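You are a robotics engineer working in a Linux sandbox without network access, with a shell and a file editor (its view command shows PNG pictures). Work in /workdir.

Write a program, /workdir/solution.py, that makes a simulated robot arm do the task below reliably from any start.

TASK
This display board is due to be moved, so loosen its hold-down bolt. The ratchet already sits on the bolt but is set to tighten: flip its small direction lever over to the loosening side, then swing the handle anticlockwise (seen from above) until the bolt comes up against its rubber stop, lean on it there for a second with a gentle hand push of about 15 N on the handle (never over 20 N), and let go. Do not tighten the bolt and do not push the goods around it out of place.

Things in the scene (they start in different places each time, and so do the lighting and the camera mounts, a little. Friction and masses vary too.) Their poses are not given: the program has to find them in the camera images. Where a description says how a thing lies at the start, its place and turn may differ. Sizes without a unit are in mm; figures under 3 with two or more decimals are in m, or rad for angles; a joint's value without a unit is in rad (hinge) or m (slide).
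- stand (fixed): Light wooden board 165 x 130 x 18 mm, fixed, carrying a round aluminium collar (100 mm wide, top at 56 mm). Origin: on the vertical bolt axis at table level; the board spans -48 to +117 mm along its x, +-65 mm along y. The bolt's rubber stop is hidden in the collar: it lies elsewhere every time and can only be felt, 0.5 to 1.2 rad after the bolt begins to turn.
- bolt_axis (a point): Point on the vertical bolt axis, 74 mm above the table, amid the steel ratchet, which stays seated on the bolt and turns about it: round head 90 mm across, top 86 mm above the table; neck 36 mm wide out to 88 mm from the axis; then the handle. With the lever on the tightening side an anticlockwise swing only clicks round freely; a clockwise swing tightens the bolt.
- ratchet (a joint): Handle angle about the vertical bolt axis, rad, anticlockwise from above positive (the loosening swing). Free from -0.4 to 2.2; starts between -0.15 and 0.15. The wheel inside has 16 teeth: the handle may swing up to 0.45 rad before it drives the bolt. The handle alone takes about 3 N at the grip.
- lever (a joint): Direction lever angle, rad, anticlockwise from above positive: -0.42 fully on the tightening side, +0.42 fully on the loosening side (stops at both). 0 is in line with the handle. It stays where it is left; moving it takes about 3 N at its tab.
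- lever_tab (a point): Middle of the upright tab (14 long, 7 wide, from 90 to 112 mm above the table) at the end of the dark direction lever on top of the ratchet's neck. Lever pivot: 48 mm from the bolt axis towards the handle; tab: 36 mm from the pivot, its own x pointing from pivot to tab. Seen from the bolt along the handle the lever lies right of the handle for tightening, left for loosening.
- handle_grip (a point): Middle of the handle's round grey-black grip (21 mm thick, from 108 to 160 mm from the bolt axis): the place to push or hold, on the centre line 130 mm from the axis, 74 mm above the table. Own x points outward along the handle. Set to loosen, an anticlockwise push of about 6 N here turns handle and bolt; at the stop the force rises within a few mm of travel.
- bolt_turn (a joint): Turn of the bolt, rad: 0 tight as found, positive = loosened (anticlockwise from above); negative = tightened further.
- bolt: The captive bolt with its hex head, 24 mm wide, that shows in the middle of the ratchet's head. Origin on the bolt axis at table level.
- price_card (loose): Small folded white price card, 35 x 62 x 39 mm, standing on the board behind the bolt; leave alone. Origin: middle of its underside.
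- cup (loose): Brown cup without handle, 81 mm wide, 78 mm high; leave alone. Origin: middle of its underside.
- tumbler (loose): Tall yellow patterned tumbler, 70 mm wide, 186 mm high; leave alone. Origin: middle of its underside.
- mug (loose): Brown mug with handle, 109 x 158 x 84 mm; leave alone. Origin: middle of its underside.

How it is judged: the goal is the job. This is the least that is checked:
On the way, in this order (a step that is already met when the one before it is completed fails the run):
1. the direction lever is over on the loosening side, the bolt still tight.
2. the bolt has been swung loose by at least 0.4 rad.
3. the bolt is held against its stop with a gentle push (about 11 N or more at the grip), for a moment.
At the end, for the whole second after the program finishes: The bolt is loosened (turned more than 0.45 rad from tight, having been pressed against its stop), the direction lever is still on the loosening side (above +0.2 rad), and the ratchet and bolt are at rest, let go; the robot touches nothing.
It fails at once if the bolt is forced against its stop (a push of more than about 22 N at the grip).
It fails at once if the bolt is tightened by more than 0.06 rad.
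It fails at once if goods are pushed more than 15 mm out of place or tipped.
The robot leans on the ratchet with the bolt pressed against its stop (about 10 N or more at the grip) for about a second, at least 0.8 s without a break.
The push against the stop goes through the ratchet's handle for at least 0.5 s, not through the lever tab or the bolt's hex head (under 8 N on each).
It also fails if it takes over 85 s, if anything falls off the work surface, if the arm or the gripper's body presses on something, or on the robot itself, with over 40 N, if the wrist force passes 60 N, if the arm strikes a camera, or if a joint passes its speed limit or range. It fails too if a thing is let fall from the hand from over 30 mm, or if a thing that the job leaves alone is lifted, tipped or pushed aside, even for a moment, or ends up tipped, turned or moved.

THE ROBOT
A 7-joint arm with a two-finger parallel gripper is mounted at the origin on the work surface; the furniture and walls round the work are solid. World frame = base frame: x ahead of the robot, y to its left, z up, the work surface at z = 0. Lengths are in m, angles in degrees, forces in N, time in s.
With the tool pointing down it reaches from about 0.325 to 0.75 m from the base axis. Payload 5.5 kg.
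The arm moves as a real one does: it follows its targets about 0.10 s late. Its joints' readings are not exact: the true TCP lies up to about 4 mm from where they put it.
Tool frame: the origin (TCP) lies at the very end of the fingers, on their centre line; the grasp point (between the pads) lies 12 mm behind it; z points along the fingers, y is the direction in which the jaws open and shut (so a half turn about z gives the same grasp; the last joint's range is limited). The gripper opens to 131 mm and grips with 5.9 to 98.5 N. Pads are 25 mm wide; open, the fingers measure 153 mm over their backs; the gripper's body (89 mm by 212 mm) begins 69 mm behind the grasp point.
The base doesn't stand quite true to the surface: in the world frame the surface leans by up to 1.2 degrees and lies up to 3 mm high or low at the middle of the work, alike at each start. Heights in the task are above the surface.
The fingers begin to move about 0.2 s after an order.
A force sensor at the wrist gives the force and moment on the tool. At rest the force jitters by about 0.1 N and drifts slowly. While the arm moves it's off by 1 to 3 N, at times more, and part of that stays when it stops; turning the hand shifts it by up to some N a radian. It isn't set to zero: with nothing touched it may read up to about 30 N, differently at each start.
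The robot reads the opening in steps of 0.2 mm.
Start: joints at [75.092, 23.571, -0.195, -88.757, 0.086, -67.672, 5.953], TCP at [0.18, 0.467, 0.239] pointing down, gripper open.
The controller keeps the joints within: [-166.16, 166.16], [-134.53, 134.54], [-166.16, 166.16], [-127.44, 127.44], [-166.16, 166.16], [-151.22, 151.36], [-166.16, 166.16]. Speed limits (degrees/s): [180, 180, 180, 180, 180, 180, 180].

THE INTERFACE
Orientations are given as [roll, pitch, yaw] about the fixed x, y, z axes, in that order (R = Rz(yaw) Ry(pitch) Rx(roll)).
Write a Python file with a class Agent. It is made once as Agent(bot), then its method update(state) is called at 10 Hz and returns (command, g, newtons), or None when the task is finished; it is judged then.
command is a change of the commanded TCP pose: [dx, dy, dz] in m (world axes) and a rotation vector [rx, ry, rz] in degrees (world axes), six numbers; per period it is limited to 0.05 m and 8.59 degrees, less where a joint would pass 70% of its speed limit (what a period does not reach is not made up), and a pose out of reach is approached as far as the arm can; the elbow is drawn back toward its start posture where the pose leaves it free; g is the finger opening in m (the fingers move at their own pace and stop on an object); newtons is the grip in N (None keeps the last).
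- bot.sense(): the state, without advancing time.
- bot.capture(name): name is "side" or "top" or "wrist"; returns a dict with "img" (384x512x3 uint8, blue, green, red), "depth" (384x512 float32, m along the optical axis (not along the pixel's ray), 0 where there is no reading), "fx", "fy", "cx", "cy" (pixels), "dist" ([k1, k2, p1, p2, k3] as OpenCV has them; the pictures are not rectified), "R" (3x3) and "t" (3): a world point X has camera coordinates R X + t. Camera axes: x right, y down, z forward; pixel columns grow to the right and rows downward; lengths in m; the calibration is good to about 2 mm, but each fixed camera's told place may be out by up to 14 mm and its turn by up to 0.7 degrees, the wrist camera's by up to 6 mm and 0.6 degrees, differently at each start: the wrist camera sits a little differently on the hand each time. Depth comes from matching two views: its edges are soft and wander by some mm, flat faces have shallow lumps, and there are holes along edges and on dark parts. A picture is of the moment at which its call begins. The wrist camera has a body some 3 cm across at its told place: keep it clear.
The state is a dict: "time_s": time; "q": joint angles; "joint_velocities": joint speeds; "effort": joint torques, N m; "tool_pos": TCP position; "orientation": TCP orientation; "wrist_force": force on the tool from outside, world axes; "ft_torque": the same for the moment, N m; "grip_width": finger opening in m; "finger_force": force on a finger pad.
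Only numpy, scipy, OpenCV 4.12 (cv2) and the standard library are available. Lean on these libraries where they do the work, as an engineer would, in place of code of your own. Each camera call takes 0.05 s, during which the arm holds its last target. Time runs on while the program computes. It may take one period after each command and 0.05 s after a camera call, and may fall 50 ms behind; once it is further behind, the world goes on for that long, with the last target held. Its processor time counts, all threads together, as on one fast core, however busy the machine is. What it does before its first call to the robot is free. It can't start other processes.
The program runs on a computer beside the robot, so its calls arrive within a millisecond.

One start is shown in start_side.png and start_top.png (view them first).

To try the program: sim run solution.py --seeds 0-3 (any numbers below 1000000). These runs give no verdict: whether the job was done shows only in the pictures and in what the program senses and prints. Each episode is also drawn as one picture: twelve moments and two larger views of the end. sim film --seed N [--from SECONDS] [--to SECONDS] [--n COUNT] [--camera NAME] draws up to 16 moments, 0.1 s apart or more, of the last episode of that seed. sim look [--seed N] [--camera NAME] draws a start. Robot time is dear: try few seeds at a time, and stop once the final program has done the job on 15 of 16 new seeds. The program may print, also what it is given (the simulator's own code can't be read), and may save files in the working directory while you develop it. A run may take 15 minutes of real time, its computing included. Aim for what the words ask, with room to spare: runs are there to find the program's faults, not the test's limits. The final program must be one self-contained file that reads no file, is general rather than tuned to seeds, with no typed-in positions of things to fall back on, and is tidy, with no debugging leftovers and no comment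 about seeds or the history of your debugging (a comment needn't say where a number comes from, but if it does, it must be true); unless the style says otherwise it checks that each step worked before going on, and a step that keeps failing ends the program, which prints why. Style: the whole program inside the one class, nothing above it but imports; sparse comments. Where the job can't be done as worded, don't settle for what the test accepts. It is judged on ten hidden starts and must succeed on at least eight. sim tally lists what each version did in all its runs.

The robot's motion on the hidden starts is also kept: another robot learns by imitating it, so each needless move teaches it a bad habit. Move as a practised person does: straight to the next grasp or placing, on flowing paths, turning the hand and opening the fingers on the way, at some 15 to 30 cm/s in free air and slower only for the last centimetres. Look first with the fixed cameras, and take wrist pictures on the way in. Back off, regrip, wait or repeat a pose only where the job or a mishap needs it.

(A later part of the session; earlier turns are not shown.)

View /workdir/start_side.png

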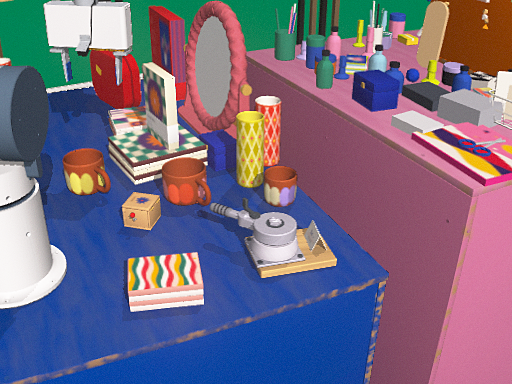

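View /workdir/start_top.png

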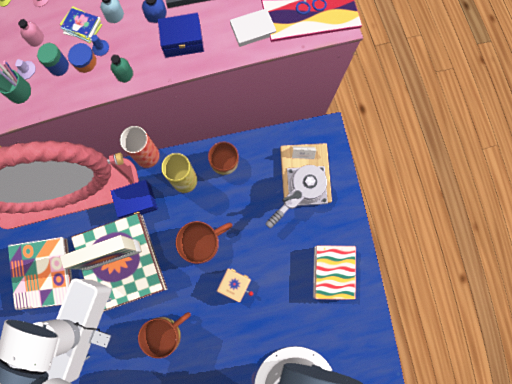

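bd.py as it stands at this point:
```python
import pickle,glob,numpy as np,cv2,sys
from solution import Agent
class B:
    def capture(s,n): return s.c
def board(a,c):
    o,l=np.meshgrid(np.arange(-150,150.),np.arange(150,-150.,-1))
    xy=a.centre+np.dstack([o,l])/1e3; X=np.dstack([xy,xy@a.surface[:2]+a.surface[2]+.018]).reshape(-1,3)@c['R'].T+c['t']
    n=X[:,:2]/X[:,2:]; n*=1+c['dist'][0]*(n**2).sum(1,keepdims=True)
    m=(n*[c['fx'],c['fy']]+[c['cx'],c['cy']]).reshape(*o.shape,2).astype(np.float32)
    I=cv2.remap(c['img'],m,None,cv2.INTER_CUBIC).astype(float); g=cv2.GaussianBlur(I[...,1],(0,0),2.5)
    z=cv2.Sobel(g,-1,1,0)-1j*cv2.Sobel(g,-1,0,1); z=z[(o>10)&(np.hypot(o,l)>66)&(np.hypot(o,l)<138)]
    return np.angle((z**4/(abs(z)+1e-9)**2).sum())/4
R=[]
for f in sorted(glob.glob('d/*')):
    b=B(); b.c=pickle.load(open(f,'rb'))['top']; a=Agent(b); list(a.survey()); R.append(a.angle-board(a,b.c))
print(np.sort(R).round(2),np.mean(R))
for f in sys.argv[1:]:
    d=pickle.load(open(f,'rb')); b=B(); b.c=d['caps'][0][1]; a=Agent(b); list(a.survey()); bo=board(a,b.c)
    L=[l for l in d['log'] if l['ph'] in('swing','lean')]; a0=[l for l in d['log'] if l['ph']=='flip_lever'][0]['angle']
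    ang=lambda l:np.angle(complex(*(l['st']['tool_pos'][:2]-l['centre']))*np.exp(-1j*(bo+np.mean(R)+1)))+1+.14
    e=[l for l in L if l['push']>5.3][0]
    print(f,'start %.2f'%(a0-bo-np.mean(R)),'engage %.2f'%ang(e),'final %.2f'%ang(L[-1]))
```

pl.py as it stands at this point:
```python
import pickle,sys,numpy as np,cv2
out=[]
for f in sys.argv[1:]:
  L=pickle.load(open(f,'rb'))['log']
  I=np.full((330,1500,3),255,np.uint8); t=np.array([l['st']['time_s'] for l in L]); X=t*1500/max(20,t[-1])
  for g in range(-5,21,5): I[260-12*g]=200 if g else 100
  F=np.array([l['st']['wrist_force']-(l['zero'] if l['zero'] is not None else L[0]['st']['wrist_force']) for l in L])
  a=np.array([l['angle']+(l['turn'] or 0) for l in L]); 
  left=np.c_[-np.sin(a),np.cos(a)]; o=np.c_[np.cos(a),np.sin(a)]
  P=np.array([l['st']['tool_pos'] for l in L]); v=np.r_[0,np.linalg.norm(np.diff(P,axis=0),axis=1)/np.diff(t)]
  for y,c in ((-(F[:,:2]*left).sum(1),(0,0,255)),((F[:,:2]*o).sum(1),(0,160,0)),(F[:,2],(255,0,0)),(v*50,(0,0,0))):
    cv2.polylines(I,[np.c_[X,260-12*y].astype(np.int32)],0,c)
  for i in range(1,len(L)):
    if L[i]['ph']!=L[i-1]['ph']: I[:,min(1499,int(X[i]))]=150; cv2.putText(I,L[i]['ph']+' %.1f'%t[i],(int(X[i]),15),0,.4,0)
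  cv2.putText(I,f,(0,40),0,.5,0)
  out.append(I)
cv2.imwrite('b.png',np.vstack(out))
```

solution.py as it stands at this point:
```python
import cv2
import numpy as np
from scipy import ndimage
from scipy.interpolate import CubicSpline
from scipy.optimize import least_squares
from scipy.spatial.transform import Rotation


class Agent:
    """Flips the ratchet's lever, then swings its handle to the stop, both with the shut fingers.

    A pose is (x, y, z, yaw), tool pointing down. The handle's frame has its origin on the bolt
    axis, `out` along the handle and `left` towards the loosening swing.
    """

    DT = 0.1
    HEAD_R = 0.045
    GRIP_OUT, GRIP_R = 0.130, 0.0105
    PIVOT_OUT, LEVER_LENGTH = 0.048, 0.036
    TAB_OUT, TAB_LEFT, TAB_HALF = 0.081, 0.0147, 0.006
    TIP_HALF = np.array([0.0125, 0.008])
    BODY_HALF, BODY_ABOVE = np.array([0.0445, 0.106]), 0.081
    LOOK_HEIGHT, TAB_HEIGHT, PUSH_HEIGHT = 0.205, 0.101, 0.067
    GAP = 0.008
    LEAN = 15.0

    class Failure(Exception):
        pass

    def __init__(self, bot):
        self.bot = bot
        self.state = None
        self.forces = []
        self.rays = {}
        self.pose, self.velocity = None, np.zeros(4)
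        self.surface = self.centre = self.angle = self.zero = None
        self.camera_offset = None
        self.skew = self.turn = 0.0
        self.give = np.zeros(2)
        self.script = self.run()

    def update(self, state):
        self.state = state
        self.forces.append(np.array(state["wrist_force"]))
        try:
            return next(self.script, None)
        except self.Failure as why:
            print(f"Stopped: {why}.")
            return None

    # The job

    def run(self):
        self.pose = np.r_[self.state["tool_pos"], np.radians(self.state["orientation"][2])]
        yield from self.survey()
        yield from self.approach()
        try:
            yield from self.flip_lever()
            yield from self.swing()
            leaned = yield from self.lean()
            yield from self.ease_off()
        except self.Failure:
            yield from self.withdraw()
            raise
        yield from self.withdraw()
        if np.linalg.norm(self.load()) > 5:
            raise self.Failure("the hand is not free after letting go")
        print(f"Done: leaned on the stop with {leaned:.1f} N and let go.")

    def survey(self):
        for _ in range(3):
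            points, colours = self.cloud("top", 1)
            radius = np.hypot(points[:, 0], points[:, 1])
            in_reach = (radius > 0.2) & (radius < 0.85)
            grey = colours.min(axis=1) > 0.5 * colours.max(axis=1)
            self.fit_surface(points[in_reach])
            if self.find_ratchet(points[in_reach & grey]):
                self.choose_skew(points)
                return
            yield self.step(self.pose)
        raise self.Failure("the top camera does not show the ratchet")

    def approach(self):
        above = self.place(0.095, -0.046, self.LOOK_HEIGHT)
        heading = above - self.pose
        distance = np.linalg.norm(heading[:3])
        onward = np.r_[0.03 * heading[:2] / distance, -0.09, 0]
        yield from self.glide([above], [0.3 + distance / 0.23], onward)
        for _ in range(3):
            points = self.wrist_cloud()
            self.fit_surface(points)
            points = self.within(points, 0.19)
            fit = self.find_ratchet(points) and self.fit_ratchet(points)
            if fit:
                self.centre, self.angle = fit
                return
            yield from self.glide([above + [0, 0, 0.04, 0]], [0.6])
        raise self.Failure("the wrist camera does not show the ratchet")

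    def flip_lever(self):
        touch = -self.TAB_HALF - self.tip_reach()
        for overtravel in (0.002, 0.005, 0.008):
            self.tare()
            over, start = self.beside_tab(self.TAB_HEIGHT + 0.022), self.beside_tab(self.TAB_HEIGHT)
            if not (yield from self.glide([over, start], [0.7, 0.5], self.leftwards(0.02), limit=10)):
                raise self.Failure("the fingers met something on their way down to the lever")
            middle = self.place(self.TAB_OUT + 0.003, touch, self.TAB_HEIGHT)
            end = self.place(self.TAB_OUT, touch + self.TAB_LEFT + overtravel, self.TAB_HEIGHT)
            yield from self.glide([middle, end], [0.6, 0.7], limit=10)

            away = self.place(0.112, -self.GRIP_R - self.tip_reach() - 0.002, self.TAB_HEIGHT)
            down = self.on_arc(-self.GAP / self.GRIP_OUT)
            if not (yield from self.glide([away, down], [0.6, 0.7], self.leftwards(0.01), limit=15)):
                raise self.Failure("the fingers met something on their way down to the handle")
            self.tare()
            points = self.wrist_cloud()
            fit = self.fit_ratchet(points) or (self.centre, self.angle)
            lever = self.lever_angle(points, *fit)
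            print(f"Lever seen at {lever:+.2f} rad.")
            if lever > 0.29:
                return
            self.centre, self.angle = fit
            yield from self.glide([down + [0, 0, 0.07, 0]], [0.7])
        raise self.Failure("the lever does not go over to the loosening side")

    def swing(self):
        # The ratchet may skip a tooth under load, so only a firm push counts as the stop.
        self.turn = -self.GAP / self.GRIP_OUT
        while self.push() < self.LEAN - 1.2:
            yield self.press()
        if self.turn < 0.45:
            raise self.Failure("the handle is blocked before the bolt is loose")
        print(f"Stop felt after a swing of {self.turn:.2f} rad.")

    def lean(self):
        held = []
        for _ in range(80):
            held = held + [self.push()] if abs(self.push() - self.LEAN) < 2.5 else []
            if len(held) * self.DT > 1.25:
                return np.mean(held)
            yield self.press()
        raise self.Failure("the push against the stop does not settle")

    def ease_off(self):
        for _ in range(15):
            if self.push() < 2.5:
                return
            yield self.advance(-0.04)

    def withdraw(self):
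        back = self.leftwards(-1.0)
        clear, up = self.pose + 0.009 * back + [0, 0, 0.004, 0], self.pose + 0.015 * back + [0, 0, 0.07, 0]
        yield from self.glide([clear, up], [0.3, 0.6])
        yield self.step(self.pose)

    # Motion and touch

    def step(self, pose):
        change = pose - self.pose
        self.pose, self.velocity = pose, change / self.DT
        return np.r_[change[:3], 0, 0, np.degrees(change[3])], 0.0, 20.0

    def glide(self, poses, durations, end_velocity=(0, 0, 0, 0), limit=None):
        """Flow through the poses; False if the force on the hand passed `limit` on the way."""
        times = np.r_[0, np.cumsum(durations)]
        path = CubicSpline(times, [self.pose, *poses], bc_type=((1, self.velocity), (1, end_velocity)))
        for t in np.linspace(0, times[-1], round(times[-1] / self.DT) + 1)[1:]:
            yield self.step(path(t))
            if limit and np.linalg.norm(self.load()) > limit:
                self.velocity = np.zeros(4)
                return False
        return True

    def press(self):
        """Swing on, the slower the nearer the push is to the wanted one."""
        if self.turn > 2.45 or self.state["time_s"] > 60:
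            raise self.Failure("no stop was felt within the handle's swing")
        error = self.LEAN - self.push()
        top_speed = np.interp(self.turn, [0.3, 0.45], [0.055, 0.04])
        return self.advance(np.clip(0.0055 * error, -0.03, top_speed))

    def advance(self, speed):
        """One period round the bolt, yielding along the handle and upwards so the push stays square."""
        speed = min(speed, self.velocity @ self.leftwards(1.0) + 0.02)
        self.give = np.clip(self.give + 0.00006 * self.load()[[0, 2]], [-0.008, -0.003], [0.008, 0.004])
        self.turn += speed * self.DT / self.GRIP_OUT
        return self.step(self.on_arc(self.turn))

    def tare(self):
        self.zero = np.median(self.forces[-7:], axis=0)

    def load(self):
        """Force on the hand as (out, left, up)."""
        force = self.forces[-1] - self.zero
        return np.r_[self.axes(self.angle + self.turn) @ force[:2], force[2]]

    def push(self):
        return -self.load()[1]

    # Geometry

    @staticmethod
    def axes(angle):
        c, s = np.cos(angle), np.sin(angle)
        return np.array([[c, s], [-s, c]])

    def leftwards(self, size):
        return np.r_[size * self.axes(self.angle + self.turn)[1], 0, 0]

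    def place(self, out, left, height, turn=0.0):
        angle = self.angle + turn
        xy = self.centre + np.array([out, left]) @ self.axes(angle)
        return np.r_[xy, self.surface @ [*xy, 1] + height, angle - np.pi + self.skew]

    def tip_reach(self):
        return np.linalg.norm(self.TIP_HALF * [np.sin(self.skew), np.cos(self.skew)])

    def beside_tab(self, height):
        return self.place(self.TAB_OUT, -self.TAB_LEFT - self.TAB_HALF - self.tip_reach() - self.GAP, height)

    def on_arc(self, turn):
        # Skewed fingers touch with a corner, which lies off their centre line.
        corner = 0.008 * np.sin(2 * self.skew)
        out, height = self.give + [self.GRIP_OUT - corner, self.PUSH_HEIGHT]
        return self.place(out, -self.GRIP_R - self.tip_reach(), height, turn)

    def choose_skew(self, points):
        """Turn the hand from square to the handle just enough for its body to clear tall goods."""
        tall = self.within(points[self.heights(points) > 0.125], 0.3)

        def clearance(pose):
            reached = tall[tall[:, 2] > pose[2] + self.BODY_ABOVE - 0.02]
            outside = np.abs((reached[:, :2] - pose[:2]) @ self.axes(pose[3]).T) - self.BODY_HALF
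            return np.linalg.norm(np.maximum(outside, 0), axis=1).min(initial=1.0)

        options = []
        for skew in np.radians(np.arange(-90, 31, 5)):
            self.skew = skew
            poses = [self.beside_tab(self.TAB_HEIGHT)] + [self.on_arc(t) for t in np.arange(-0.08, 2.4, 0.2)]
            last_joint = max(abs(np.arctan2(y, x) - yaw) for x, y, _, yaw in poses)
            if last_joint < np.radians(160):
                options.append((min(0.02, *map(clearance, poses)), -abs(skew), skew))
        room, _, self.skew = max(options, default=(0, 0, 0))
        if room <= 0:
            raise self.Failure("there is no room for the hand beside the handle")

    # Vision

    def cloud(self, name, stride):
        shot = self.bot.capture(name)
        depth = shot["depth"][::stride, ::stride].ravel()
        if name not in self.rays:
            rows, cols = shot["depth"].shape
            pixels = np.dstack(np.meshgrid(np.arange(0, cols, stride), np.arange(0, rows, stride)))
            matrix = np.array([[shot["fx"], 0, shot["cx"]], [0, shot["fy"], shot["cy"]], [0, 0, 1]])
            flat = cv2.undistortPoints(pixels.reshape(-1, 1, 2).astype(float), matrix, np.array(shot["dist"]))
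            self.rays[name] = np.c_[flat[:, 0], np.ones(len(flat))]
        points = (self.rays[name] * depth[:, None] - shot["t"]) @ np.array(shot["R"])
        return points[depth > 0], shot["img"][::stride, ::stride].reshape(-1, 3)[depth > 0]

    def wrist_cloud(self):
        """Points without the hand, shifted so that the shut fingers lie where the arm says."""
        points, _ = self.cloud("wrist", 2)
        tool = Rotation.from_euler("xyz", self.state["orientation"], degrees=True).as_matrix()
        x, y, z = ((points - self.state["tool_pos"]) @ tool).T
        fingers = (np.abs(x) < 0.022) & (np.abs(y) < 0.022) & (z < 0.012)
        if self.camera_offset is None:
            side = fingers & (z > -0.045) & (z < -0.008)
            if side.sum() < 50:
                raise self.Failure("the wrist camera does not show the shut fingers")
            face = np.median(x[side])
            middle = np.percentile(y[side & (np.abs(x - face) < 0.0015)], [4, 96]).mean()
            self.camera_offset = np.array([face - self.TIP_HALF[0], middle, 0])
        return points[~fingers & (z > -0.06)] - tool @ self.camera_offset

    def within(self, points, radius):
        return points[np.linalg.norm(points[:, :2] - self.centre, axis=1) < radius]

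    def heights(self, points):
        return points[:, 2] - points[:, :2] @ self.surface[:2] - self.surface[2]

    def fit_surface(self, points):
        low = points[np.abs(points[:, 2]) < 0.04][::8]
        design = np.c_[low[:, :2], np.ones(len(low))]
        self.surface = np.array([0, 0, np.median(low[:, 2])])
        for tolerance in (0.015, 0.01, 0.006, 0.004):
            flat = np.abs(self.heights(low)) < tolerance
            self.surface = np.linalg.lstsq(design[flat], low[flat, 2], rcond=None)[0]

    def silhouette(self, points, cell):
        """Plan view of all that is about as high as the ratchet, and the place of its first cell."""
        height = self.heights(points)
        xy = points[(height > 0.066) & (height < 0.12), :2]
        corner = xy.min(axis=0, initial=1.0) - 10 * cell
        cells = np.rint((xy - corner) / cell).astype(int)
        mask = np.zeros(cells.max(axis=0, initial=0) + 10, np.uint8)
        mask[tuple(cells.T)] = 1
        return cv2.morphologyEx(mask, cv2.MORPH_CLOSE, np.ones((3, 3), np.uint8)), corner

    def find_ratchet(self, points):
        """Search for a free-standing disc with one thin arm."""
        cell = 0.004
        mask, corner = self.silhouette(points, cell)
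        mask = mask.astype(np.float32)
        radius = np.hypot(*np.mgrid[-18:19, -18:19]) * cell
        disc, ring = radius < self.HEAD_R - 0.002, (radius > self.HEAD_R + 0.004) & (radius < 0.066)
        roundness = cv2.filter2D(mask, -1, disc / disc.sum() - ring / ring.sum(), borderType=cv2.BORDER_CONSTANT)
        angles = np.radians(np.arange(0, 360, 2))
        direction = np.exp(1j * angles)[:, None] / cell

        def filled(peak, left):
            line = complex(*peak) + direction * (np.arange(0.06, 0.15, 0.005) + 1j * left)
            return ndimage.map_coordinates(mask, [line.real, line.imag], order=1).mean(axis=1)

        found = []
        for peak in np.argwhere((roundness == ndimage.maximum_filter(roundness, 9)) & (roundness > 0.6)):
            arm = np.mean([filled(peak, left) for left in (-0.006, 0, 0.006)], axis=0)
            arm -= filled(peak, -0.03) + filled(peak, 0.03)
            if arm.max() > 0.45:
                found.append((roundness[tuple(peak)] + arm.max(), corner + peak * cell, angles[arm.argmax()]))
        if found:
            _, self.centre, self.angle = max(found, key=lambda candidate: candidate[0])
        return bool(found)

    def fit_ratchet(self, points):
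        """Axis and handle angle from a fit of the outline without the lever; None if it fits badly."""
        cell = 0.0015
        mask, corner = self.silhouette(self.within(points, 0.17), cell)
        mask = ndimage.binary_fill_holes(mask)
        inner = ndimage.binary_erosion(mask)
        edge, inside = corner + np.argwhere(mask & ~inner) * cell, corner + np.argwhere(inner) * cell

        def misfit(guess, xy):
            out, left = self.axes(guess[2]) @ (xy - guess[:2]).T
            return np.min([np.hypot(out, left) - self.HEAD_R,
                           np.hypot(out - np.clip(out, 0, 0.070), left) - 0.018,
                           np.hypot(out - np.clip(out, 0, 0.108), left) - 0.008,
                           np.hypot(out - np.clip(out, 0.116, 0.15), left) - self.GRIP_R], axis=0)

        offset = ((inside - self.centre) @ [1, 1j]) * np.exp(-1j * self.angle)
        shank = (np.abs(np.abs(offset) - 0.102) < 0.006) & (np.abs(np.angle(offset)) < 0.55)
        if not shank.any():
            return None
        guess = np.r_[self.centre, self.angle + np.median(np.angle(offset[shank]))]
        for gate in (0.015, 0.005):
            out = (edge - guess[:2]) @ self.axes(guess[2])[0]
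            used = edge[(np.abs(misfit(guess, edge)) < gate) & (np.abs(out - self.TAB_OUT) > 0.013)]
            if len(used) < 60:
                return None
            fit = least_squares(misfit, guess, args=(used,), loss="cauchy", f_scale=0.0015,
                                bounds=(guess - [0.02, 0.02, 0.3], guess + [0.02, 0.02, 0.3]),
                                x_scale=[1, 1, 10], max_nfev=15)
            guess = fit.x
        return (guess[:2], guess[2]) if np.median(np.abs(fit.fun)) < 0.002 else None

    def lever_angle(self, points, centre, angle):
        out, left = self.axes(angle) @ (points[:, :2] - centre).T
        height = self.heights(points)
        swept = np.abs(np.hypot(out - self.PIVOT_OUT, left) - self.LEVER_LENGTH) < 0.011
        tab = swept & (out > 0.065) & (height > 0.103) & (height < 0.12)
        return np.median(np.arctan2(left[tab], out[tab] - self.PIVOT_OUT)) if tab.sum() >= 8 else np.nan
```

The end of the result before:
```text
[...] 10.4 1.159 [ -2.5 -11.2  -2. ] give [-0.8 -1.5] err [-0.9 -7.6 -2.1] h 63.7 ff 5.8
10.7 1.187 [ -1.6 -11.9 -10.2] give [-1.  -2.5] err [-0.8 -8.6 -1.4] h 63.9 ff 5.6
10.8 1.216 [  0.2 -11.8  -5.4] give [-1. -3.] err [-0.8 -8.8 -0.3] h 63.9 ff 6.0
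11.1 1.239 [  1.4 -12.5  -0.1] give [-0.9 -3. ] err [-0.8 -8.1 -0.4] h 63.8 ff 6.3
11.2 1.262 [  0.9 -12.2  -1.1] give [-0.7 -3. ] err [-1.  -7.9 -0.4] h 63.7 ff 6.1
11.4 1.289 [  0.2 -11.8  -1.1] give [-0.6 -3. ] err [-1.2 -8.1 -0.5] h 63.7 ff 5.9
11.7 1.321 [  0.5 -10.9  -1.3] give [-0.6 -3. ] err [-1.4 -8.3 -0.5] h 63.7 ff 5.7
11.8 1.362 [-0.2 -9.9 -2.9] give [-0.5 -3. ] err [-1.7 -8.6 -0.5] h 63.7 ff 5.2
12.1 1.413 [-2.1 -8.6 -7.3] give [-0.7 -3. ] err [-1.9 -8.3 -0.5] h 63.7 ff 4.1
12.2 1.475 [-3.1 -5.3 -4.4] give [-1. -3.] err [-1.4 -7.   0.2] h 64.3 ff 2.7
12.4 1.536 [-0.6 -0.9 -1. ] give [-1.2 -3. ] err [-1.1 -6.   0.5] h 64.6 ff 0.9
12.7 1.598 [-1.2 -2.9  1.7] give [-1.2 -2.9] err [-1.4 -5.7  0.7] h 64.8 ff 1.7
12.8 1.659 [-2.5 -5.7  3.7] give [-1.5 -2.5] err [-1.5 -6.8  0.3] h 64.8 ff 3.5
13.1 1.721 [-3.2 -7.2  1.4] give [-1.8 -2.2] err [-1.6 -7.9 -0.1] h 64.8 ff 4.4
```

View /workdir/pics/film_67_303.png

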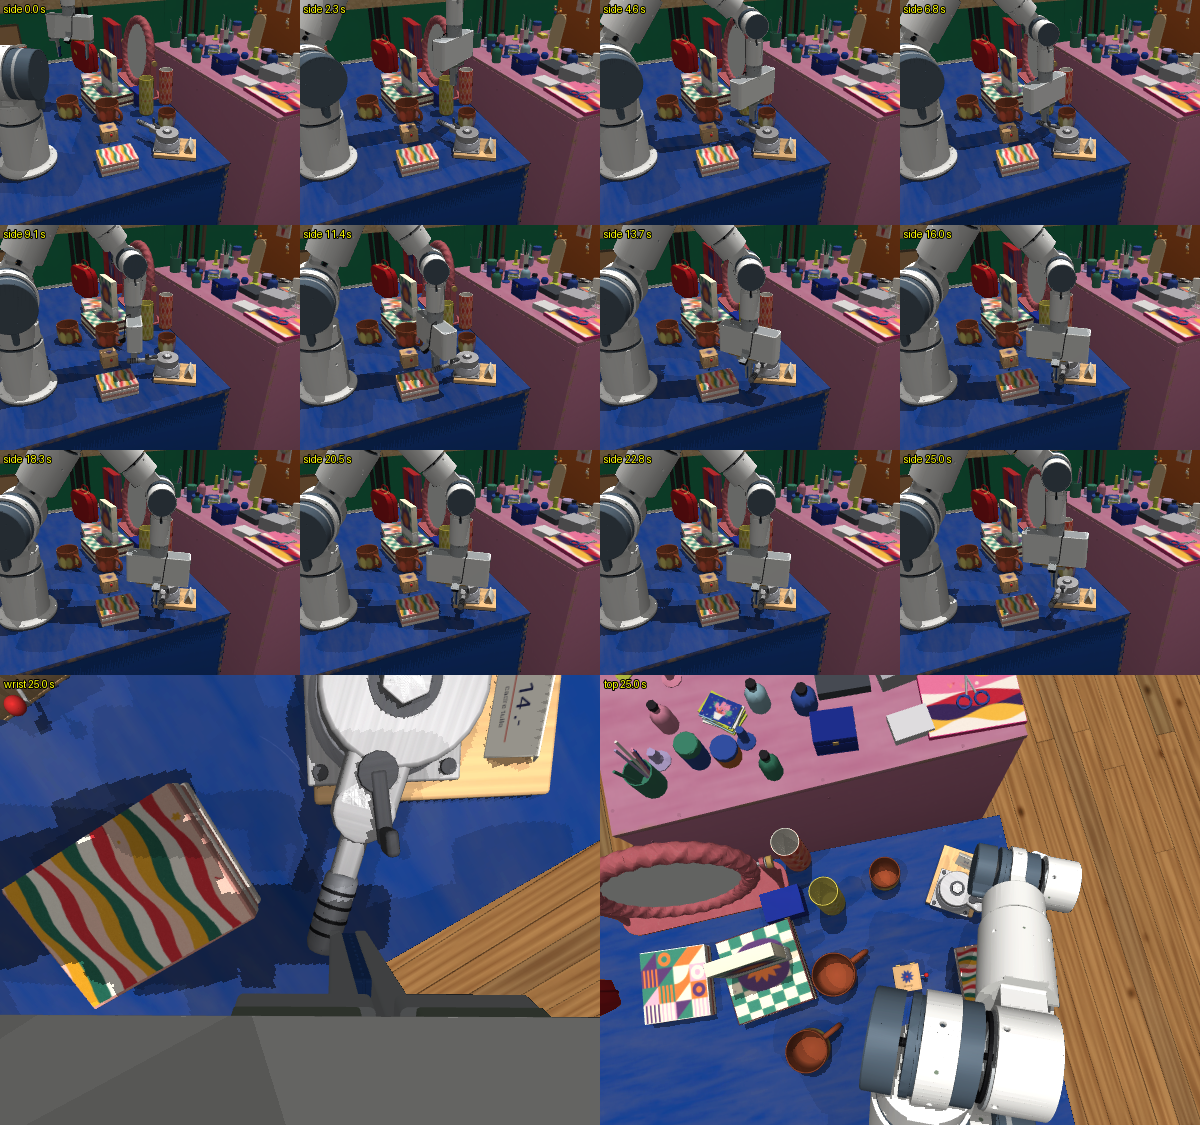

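```bash
cd /workdir; python3 - <<'E'
s=open('solution.py').read()
def rep(a,b):
    global s
    assert s.count(a)==1,a
    s=s.replace(a,b)
rep("""            yield self.press()
        if self.turn < 0.45""","""            yield self.press(0.0055)
        if self.turn < 0.45""")
rep("""            yield self.press()
        raise""","""            yield self.press(0.002)
        raise""")
rep('''    def press(self):
        """Swing on, the slower the nearer the push is to the wanted one."""
''','''    def press(self, gain):
        """Swing on, the slower the nearer the push is to the wanted one."""
''')
rep("""        error = self.LEAN - self.push()
        top_speed = np.interp(self.turn, [0.3, 0.45], [0.055, 0.04])
        return self.advance(np.clip(0.0055 * error, -0.03, top_speed))
""","""        if self.turn > 2.0 and self.push() > max(10.0, self.push(ago=2) + 4.5):
            raise self.Failure("the ratchet skipped until the handle met the hard end of its travel")
        top_speed = np.interp(self.turn, [0.3, 0.45, 1.92, 2.02], [0.055, 0.04, 0.04, 0.018])
        return self.advance(min(gain * (self.LEAN - self.push()), top_speed))
""")
rep('''    def load(self):
        """Force on the hand as (out, left, up)."""
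        force = self.forces[-1] - self.zero''','''    def load(self, ago=0):
        """Force on the hand as (out, left, up), now or some periods ago."""
        force = self.forces[-1 - ago] - self.zero''')
rep("""    def push(self):
        return -self.load()[1]""","""    def push(self, ago=0):
        return -self.load(ago)[1]""")
rep("""            yield from self.ease_off()
        except self.Failure:
            yield from self.withdraw()
            raise
        yield from self.withdraw()
""","""        except self.Failure:
            yield from self.let_go()
            raise
        yield from self.let_go()
""")
rep("""    def ease_off(self):
        for _ in range(15):
            if self.push() < 2.5:
                return
            yield self.advance(-0.04)

    def withdraw(self):
        back""","""    def let_go(self):
        # The handle springs back a little, so follow it until it unloads.
        end = self.turn - 0.4
        while self.turn > max(end, 0) and self.push() > 2.5:
            yield self.advance(-0.04)
        back""")
rep("# The ratchet may skip a tooth under load","# The ratchet may skip teeth under load")
open('solution.py','w').write(s)
E
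cat > hs.py <<'E'
import pickle,glob,numpy as np,cv2,subprocess,sys
sys.argv=sys.argv[:1]
from bd import *
for seed in range(100,124):
    f=subprocess.run(['sim','look','--seed',str(seed),'--camera','top'],capture_output=True,text=True).stdout.split()[-1]
    I=cv2.resize(cv2.imread(f),(512,384)).astype(float)
    F=sorted(glob.glob('d/*')); k=np.argmin([abs(pickle.load(open(g,'rb'))['top']['img']-I).mean() for g in F])
    print(seed,F[k],'%.2f'%(R[k]-np.mean(R)))
E
python3 hs.py | tail -24 | sort -k3 -g | tail -7
```

```text
118 d/c27.pkl 0.08
104 d/c15.pkl 0.12
123 d/c31.pkl 0.13
116 d/c24.pkl 0.14
112 d/c20.pkl 0.16
106 d/c12.pkl 0.17
121 d/c29.pkl 0.17
```

```bash
cd /workdir; mv r/* old/ -f --backup=numbered; cat solution.py dbg.txt > dev.py; for s in 303 106 121 116; do sim run dev.py --seeds $s > o$s.txt & done; wait; cat o303.txt o106.txt o121.txt o116.txt | grep -v "printed\|drawn\|cpu\|1 run" | cut -c1-300; rm o???.txt; python3 pl.py r/*;  python3 bd.py r/* | tail -4
```

View /workdir/b.png

```text
seed 303: ran (19.05 s)
  peaks (forces smoothed over 0.04 s; joint_speed as a share of its limit): {'wrist_N': 16.52, 'joint_speed': 0.18}
      refit [-0.6  1. ] 0.019
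    Lever seen at +0.35 rad.
    Stop felt after a swing of 2.09 rad.
    Done: leaned on the stop with 14.1 N and let go.
    turn 2.111 give [-2.9  1. ] lean [13.8, 13.5, 14.2, 14.0, 13.8, 13.9, 13.9, 14.0, 14.3, 14.3, 14.3, 14.4] maxF 15.8 end [-0.3  0.8  0.6]
    r/548_-9.pkl
seed 106: ran (16.55 s)
  peaks (forces smoothed over 0.04 s; joint_speed as a share of its limit): {'wrist_N': 15.58, 'joint_speed': 0.19}
      refit [-0.3  1.1] 0.024
    Lever seen at +0.37 rad.
    Stop felt after a swing of 1.75 rad.
    Done: leaned on the stop with 14.1 N and let go.
    turn 1.764 give [0.2 1.3] lean [14.6, 13.9, 13.8, 13.8, 13.9, 13.6, 14.3, 14.8, 14.6, 14.1, 13.8, 13.7] maxF 16.7 end [-0.2  0.1  0.8]
    r/574_-34.pkl
seed 121: ran (18.25 s)
  peaks (forces smoothed over 0.04 s; joint_speed as a share of its limit): {'wrist_N': 14.87, 'joint_speed': 0.2}
      refit [-0.   1.6] 0.038
    Lever seen at +0.37 rad.
    Stop felt after a swing of 2.10 rad.
    Done: leaned on the stop with 14.3 N and let go.
    turn 2.116 give [-3.1  2.9] lean [13.8, 13.8, 13.6, 14.3, 14.3, 13.6, 14.1, 13.9, 14.7, 15.1, 15.0, 14.5] maxF 15.3 end [ 0.5 -0.   0.6]
    r/537_-48.pkl
seed 116: ran (17.45 s)
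  peaks (forces smoothed over 0.04 s; joint_speed as a share of its limit): {'wrist_N': 15.4, 'joint_speed': 0.21}
      refit [-0.8  1.8] 0.046
    Lever seen at +0.37 rad.
    Stop felt after a swing of 1.90 rad.
    Done: leaned on the stop with 14.7 N and let go.
    turn 1.911 give [-5.5  1.8] lean [13.9, 14.5, 14.5, 14.6, 14.7, 14.9, 14.9, 14.6, 14.8, 14.9, 14.9, 14.9] maxF 15.3 end [-0.6  0.7  0.6]
    r/543_-68.pkl
r/537_-48.pkl start 0.14 engage 0.18 final 2.22
r/543_-68.pkl start 0.17 engage 0.20 final 2.03
r/548_-9.pkl start 0.15 engage 0.17 final 2.20
r/574_-34.pkl start 0.15 engage 0.61 final 1.85
```

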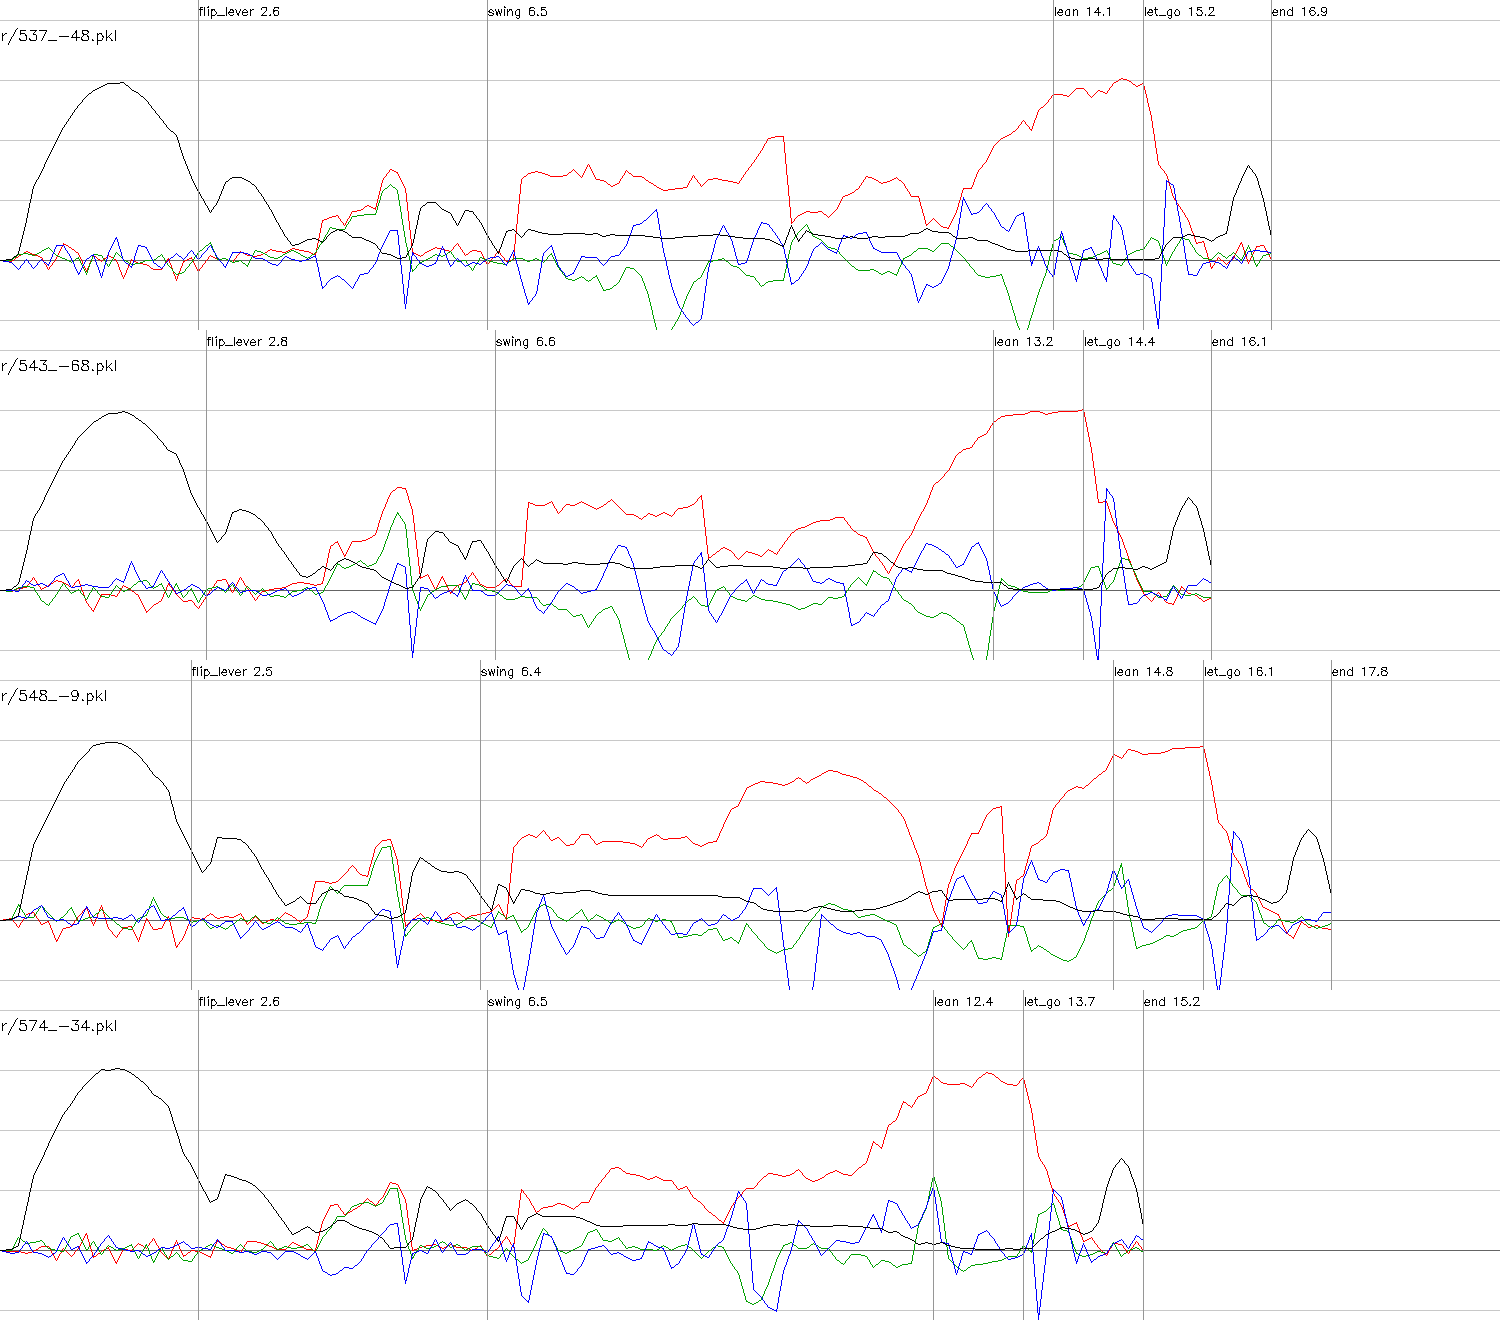

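```bash
cd /workdir; python3 - <<'E'
s=open('solution.py').read()
def rep(a,b):
    global s
    assert s.count(a)==1,a
    s=s.replace(a,b)
rep("""    class Failure(Exception):
        pass
""","""    class Failure(Exception):
        pass

    class OutOfTravel(Failure):
        pass
""")
rep("""            yield from self.swing()
            leaned = yield from self.lean()
""","""            leaned = yield from self.loosen()
""")
rep("""    def swing(self):
        # The ratchet may skip teeth under load, so only a firm push counts as the stop.
        self.turn = -self.GAP / self.GRIP_OUT
""","""    def loosen(self):
        self.turn = -self.GAP / self.GRIP_OUT
        for stroke in range(3):
            if stroke:
                yield from self.ratchet_back()
            try:
                yield from self.swing()
                return (yield from self.lean())
            except self.OutOfTravel:
                print("The handle met the end of its travel.")
        raise self.Failure("the ratchet keeps skipping")

    def swing(self):
        # The ratchet may skip teeth under load, so only a firm push counts as the stop.
""")
rep('''raise self.Failure("the ratchet skipped until the handle met the hard end of its travel")''','raise self.OutOfTravel')
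rep("""    def let_go(self):
        # The handle springs back a little, so follow it until it unloads.
        end = self.turn - 0.4
        while self.turn > max(end, 0) and self.push() > 2.5:
            yield self.advance(-0.04)
        back""","""    def ratchet_back(self):
        yield from self.unload()
        touch = self.GRIP_R + self.tip_reach()
        turns = self.turn - np.linspace(0.2, 1.0, 5)
        stroke = [self.place(self.GRIP_OUT, touch, self.PUSH_HEIGHT, turn) for turn in turns]
        yield from self.hop(touch + 0.012)
        if not (yield from self.glide(stroke, [0.6, 0.35, 0.35, 0.35, 0.55], limit=14)):
            raise self.Failure("the handle does not click back")
        self.turn = turns[-1]
        yield from self.hop(-touch - 0.012)
        self.turn -= 0.012 / self.GRIP_OUT
        self.give = np.zeros(2)
        self.tare()

    def hop(self, left):
        over = self.PUSH_HEIGHT + 0.03
        poses = [self.place(self.GRIP_OUT, *spot, self.turn)
                 for spot in ((-left, over), (0.8 * left, over), (left, self.PUSH_HEIGHT))]
        if not (yield from self.glide(poses, [0.5, 0.5, 0.6], limit=15)):
            raise self.Failure("the fingers met something on their way over the handle")

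    def unload(self):
        # The handle springs back a little, so follow it until the push is gone.
        end = max(self.turn - 0.4, 0)
        while self.turn > end and self.push() > 2.5:
            yield self.advance(-0.04)

    def let_go(self):
        yield from self.unload()
        back""")
rep('self.state["time_s"] > 60','self.state["time_s"] > 70')
open('solution.py','w').write(s)
E
cat > scr.py <<'E'
import cv2,numpy as np,subprocess
from scipy import ndimage
out=[]
for seed in [303,121,116,3,2]+list(range(400,470)):
    f=subprocess.run(['sim','look','--seed',str(seed),'--camera','top'],capture_output=True,text=True).stdout.split()[-1]
    I=cv2.resize(cv2.imread(f),(1024,768),interpolation=cv2.INTER_CUBIC).astype(float)
    grey=(I.min(2)>.62*I.max(2)); grey[:230]=0; grey[500:]=0; grey[:,:440]=0; grey[:,740:]=0
    g=ndimage.binary_closing(grey,iterations=2); D=ndimage.distance_transform_edt(g); y,x=np.unravel_index(D.argmax(),D.shape)
    th=np.radians(np.arange(100,180,.5)); r=np.arange(75,112,2)
    sc=ndimage.map_coordinates(g*1.,[y-np.outer(np.cos(th),r),x-np.outer(np.sin(th),r)],order=1).mean(1); w=np.clip(sc-.5,0,1)
    if w.sum()==0: continue
    a=(th*w).sum()/w.sum()
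    G=cv2.GaussianBlur(I[...,1],(0,0),2); z=-cv2.Sobel(G,-1,0,1)-1j*cv2.Sobel(G,-1,1,0); v,u=np.mgrid[:768,:1024]; R=np.hypot(v-y,u-x)
    z=z[(v<y-5)&(R>50)&(R<105)]; out.append((round(a-np.angle((z**4/(abs(z)+1e-9)**2).sum())/4,2),seed))
print(out[:5]); print(sorted(out[5:])[-12:])
E
python3 scr.py; rm -f pics/look_*
```

```text
[(np.float64(2.63), 303), (np.float64(2.81), 121), (np.float64(2.72), 116), (np.float64(2.5), 3), (np.float64(2.4), 2)]
[(np.float64(2.59), 464), (np.float64(2.6), 422), (np.float64(2.61), 432), (np.float64(2.61), 469), (np.float64(2.62), 424), (np.float64(2.63), 407), (np.float64(2.65), 405), (np.float64(2.65), 452), (np.float64(2.66), 423), (np.float64(2.68), 446), (np.float64(2.74), 429), (np.float64(2.75), 448)]
```

```bash
cd /workdir; mv r/* old/ -f --backup=numbered; cat solution.py dbg.txt > dev.py; for s in 448 429 446 423; do sim run dev.py --seeds $s > o$s.txt & done; wait; cat o4??.txt | grep -v "printed\|drawn\|cpu\|1 run" | cut -c1-300; rm o???.txt; python3 pl.py r/*;  python3 bd.py r/* | tail -4
```

View /workdir/b.png

```text
seed 423: ran (17.15 s)
  peaks (forces smoothed over 0.04 s; joint_speed as a share of its limit): {'wrist_N': 15.76, 'joint_speed': 0.19}
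      refit [-0.1  1.3] 0.004
    Lever seen at +0.39 rad.
    Stop felt after a swing of 1.94 rad.
    Done: leaned on the stop with 13.9 N and let go.
    r/513_-51.pkl
seed 429: ran (16.15 s)
  peaks (forces smoothed over 0.04 s; joint_speed as a share of its limit): {'wrist_N': 15.61, 'joint_speed': 0.18}
      refit [0.  0.8] 0.041
    Lever seen at +0.36 rad.
    Stop felt after a swing of 1.65 rad.
    Done: leaned on the stop with 13.7 N and let go.
    r/531_15.pkl
seed 446: ran (16.85 s)
  peaks (forces smoothed over 0.04 s; joint_speed as a share of its limit): {'wrist_N': 15.53, 'joint_speed': 0.18}
      refit [-0.4  0.9] 0.039
    Lever seen at +0.37 rad.
    Stop felt after a swing of 1.79 rad.
    Done: leaned on the stop with 13.8 N and let go.
    r/529_19.pkl
seed 448: ran (18.55 s)
  peaks (forces smoothed over 0.04 s; joint_speed as a share of its limit): {'wrist_N': 14.88, 'joint_speed': 0.2}
      refit [-0.   0.3] 0.028
    Lever seen at +0.36 rad.
    Stop felt after a swing of 2.00 rad.
    Done: leaned on the stop with 14.2 N and let go.
    r/549_-59.pkl
[2.27 2.28 2.28 2.29 2.3  2.32 2.33 2.34 2.35 2.36 2.38 2.4  2.41 2.41
 2.42 2.42 2.42 2.43 2.45 2.45 2.46 2.46 2.47 2.5  2.51 2.51 2.55 2.55
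 2.57 2.58 2.59 2.6 ] 2.4273871921013677
Traceback (most recent call last):
  File "/workdir/bd.py", line 21, in <module>
    e=[l for l in L if l['push']>5.3][0]
      ~~~~~~~~~~~~~~~~~~~~~~~~~~~~~~~^^^
IndexError: list index out of range
```

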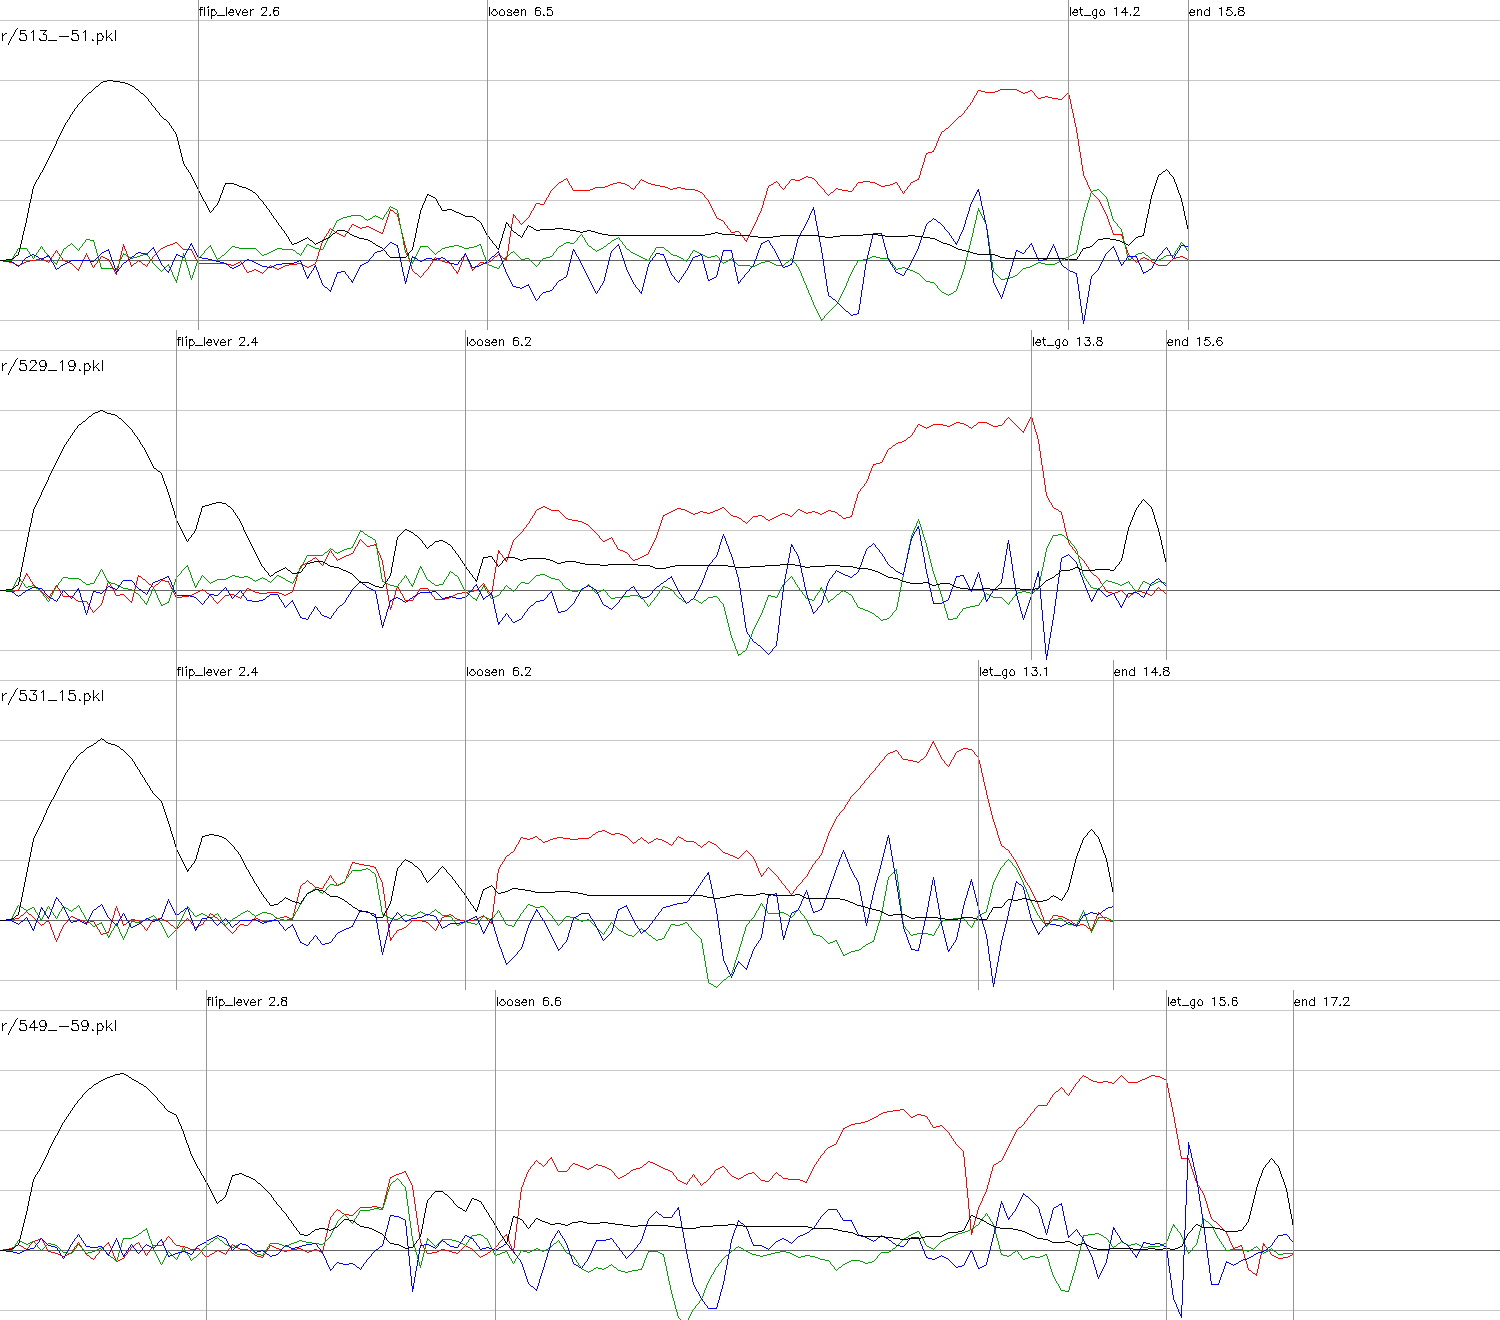

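```bash
cd /workdir; python3 - <<'E'
s=open('solution.py').read()
def rep(a,b):
    global s
    assert s.count(a)==1,a
    s=s.replace(a,b)
rep("self.LEAN - 1.2","self.LEAN - 0.7")
rep("gain * (self.LEAN - self.push())","gain * (self.LEAN + self.DROOP - self.push())")
rep("    LEAN = 15.0\n","    LEAN, DROOP = 15.0, 0.7\n")
open('solution.py','w').write(s)
E
cat > force.txt <<'E'

Dbg=Agent
class Agent(Dbg):
    LEAN=19.0
    def ratchet_back(s):
        s.LEAN=15.0
        yield from Base.ratchet_back(s)
E
mv r/* old/ -f --backup=numbered; cat solution.py dbg.txt force.txt > dev2.py; for s in 303 121; do sim run dev2.py --seeds $s > o$s.txt & done; wait; cat o???.txt | grep -v "printed\|cpu\|1 run" | cut -c1-300; rm o???.txt; python3 pl.py r/*; sim film --seed 121 --from 14 --to 24 --n 16 --camera wrist
```

View /workdir/b.png

```text
seed 121: ran (39.55 s)
  peaks (forces smoothed over 0.04 s; joint_speed as a share of its limit): {'wrist_N': 23.61, 'joint_speed': 0.2}
      refit [-0.   1.6] 0.038
    Lever seen at +0.37 rad.
    Stop felt after a swing of 2.15 rad.
    The handle met the end of its travel.
    Stop felt after a swing of 2.14 rad.
    The handle met the end of its travel.
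    Stop felt after a swing of 2.15 rad.
    The handle met the end of its travel.
    Stopped: the ratchet keeps skipping.
    r/537_-48.pkl
seed 121 drawn, picture: /workdir/pics/film_77_121.png
seed 303: ran (29.15 s)
  peaks (forces smoothed over 0.04 s; joint_speed as a share of its limit): {'wrist_N': 28.13, 'joint_speed': 0.19}
      refit [-0.6  1. ] 0.019
    Lever seen at +0.35 rad.
    Stop felt after a swing of 2.17 rad.
    The handle met the end of its travel.
    Stop felt after a swing of 2.09 rad.
    Done: leaned on the stop with 14.2 N and let go.
    r/548_-9.pkl
seed 303 drawn, picture: /workdir/pics/film_76_303.png
picture: /workdir/pics/part_9_121.png
```

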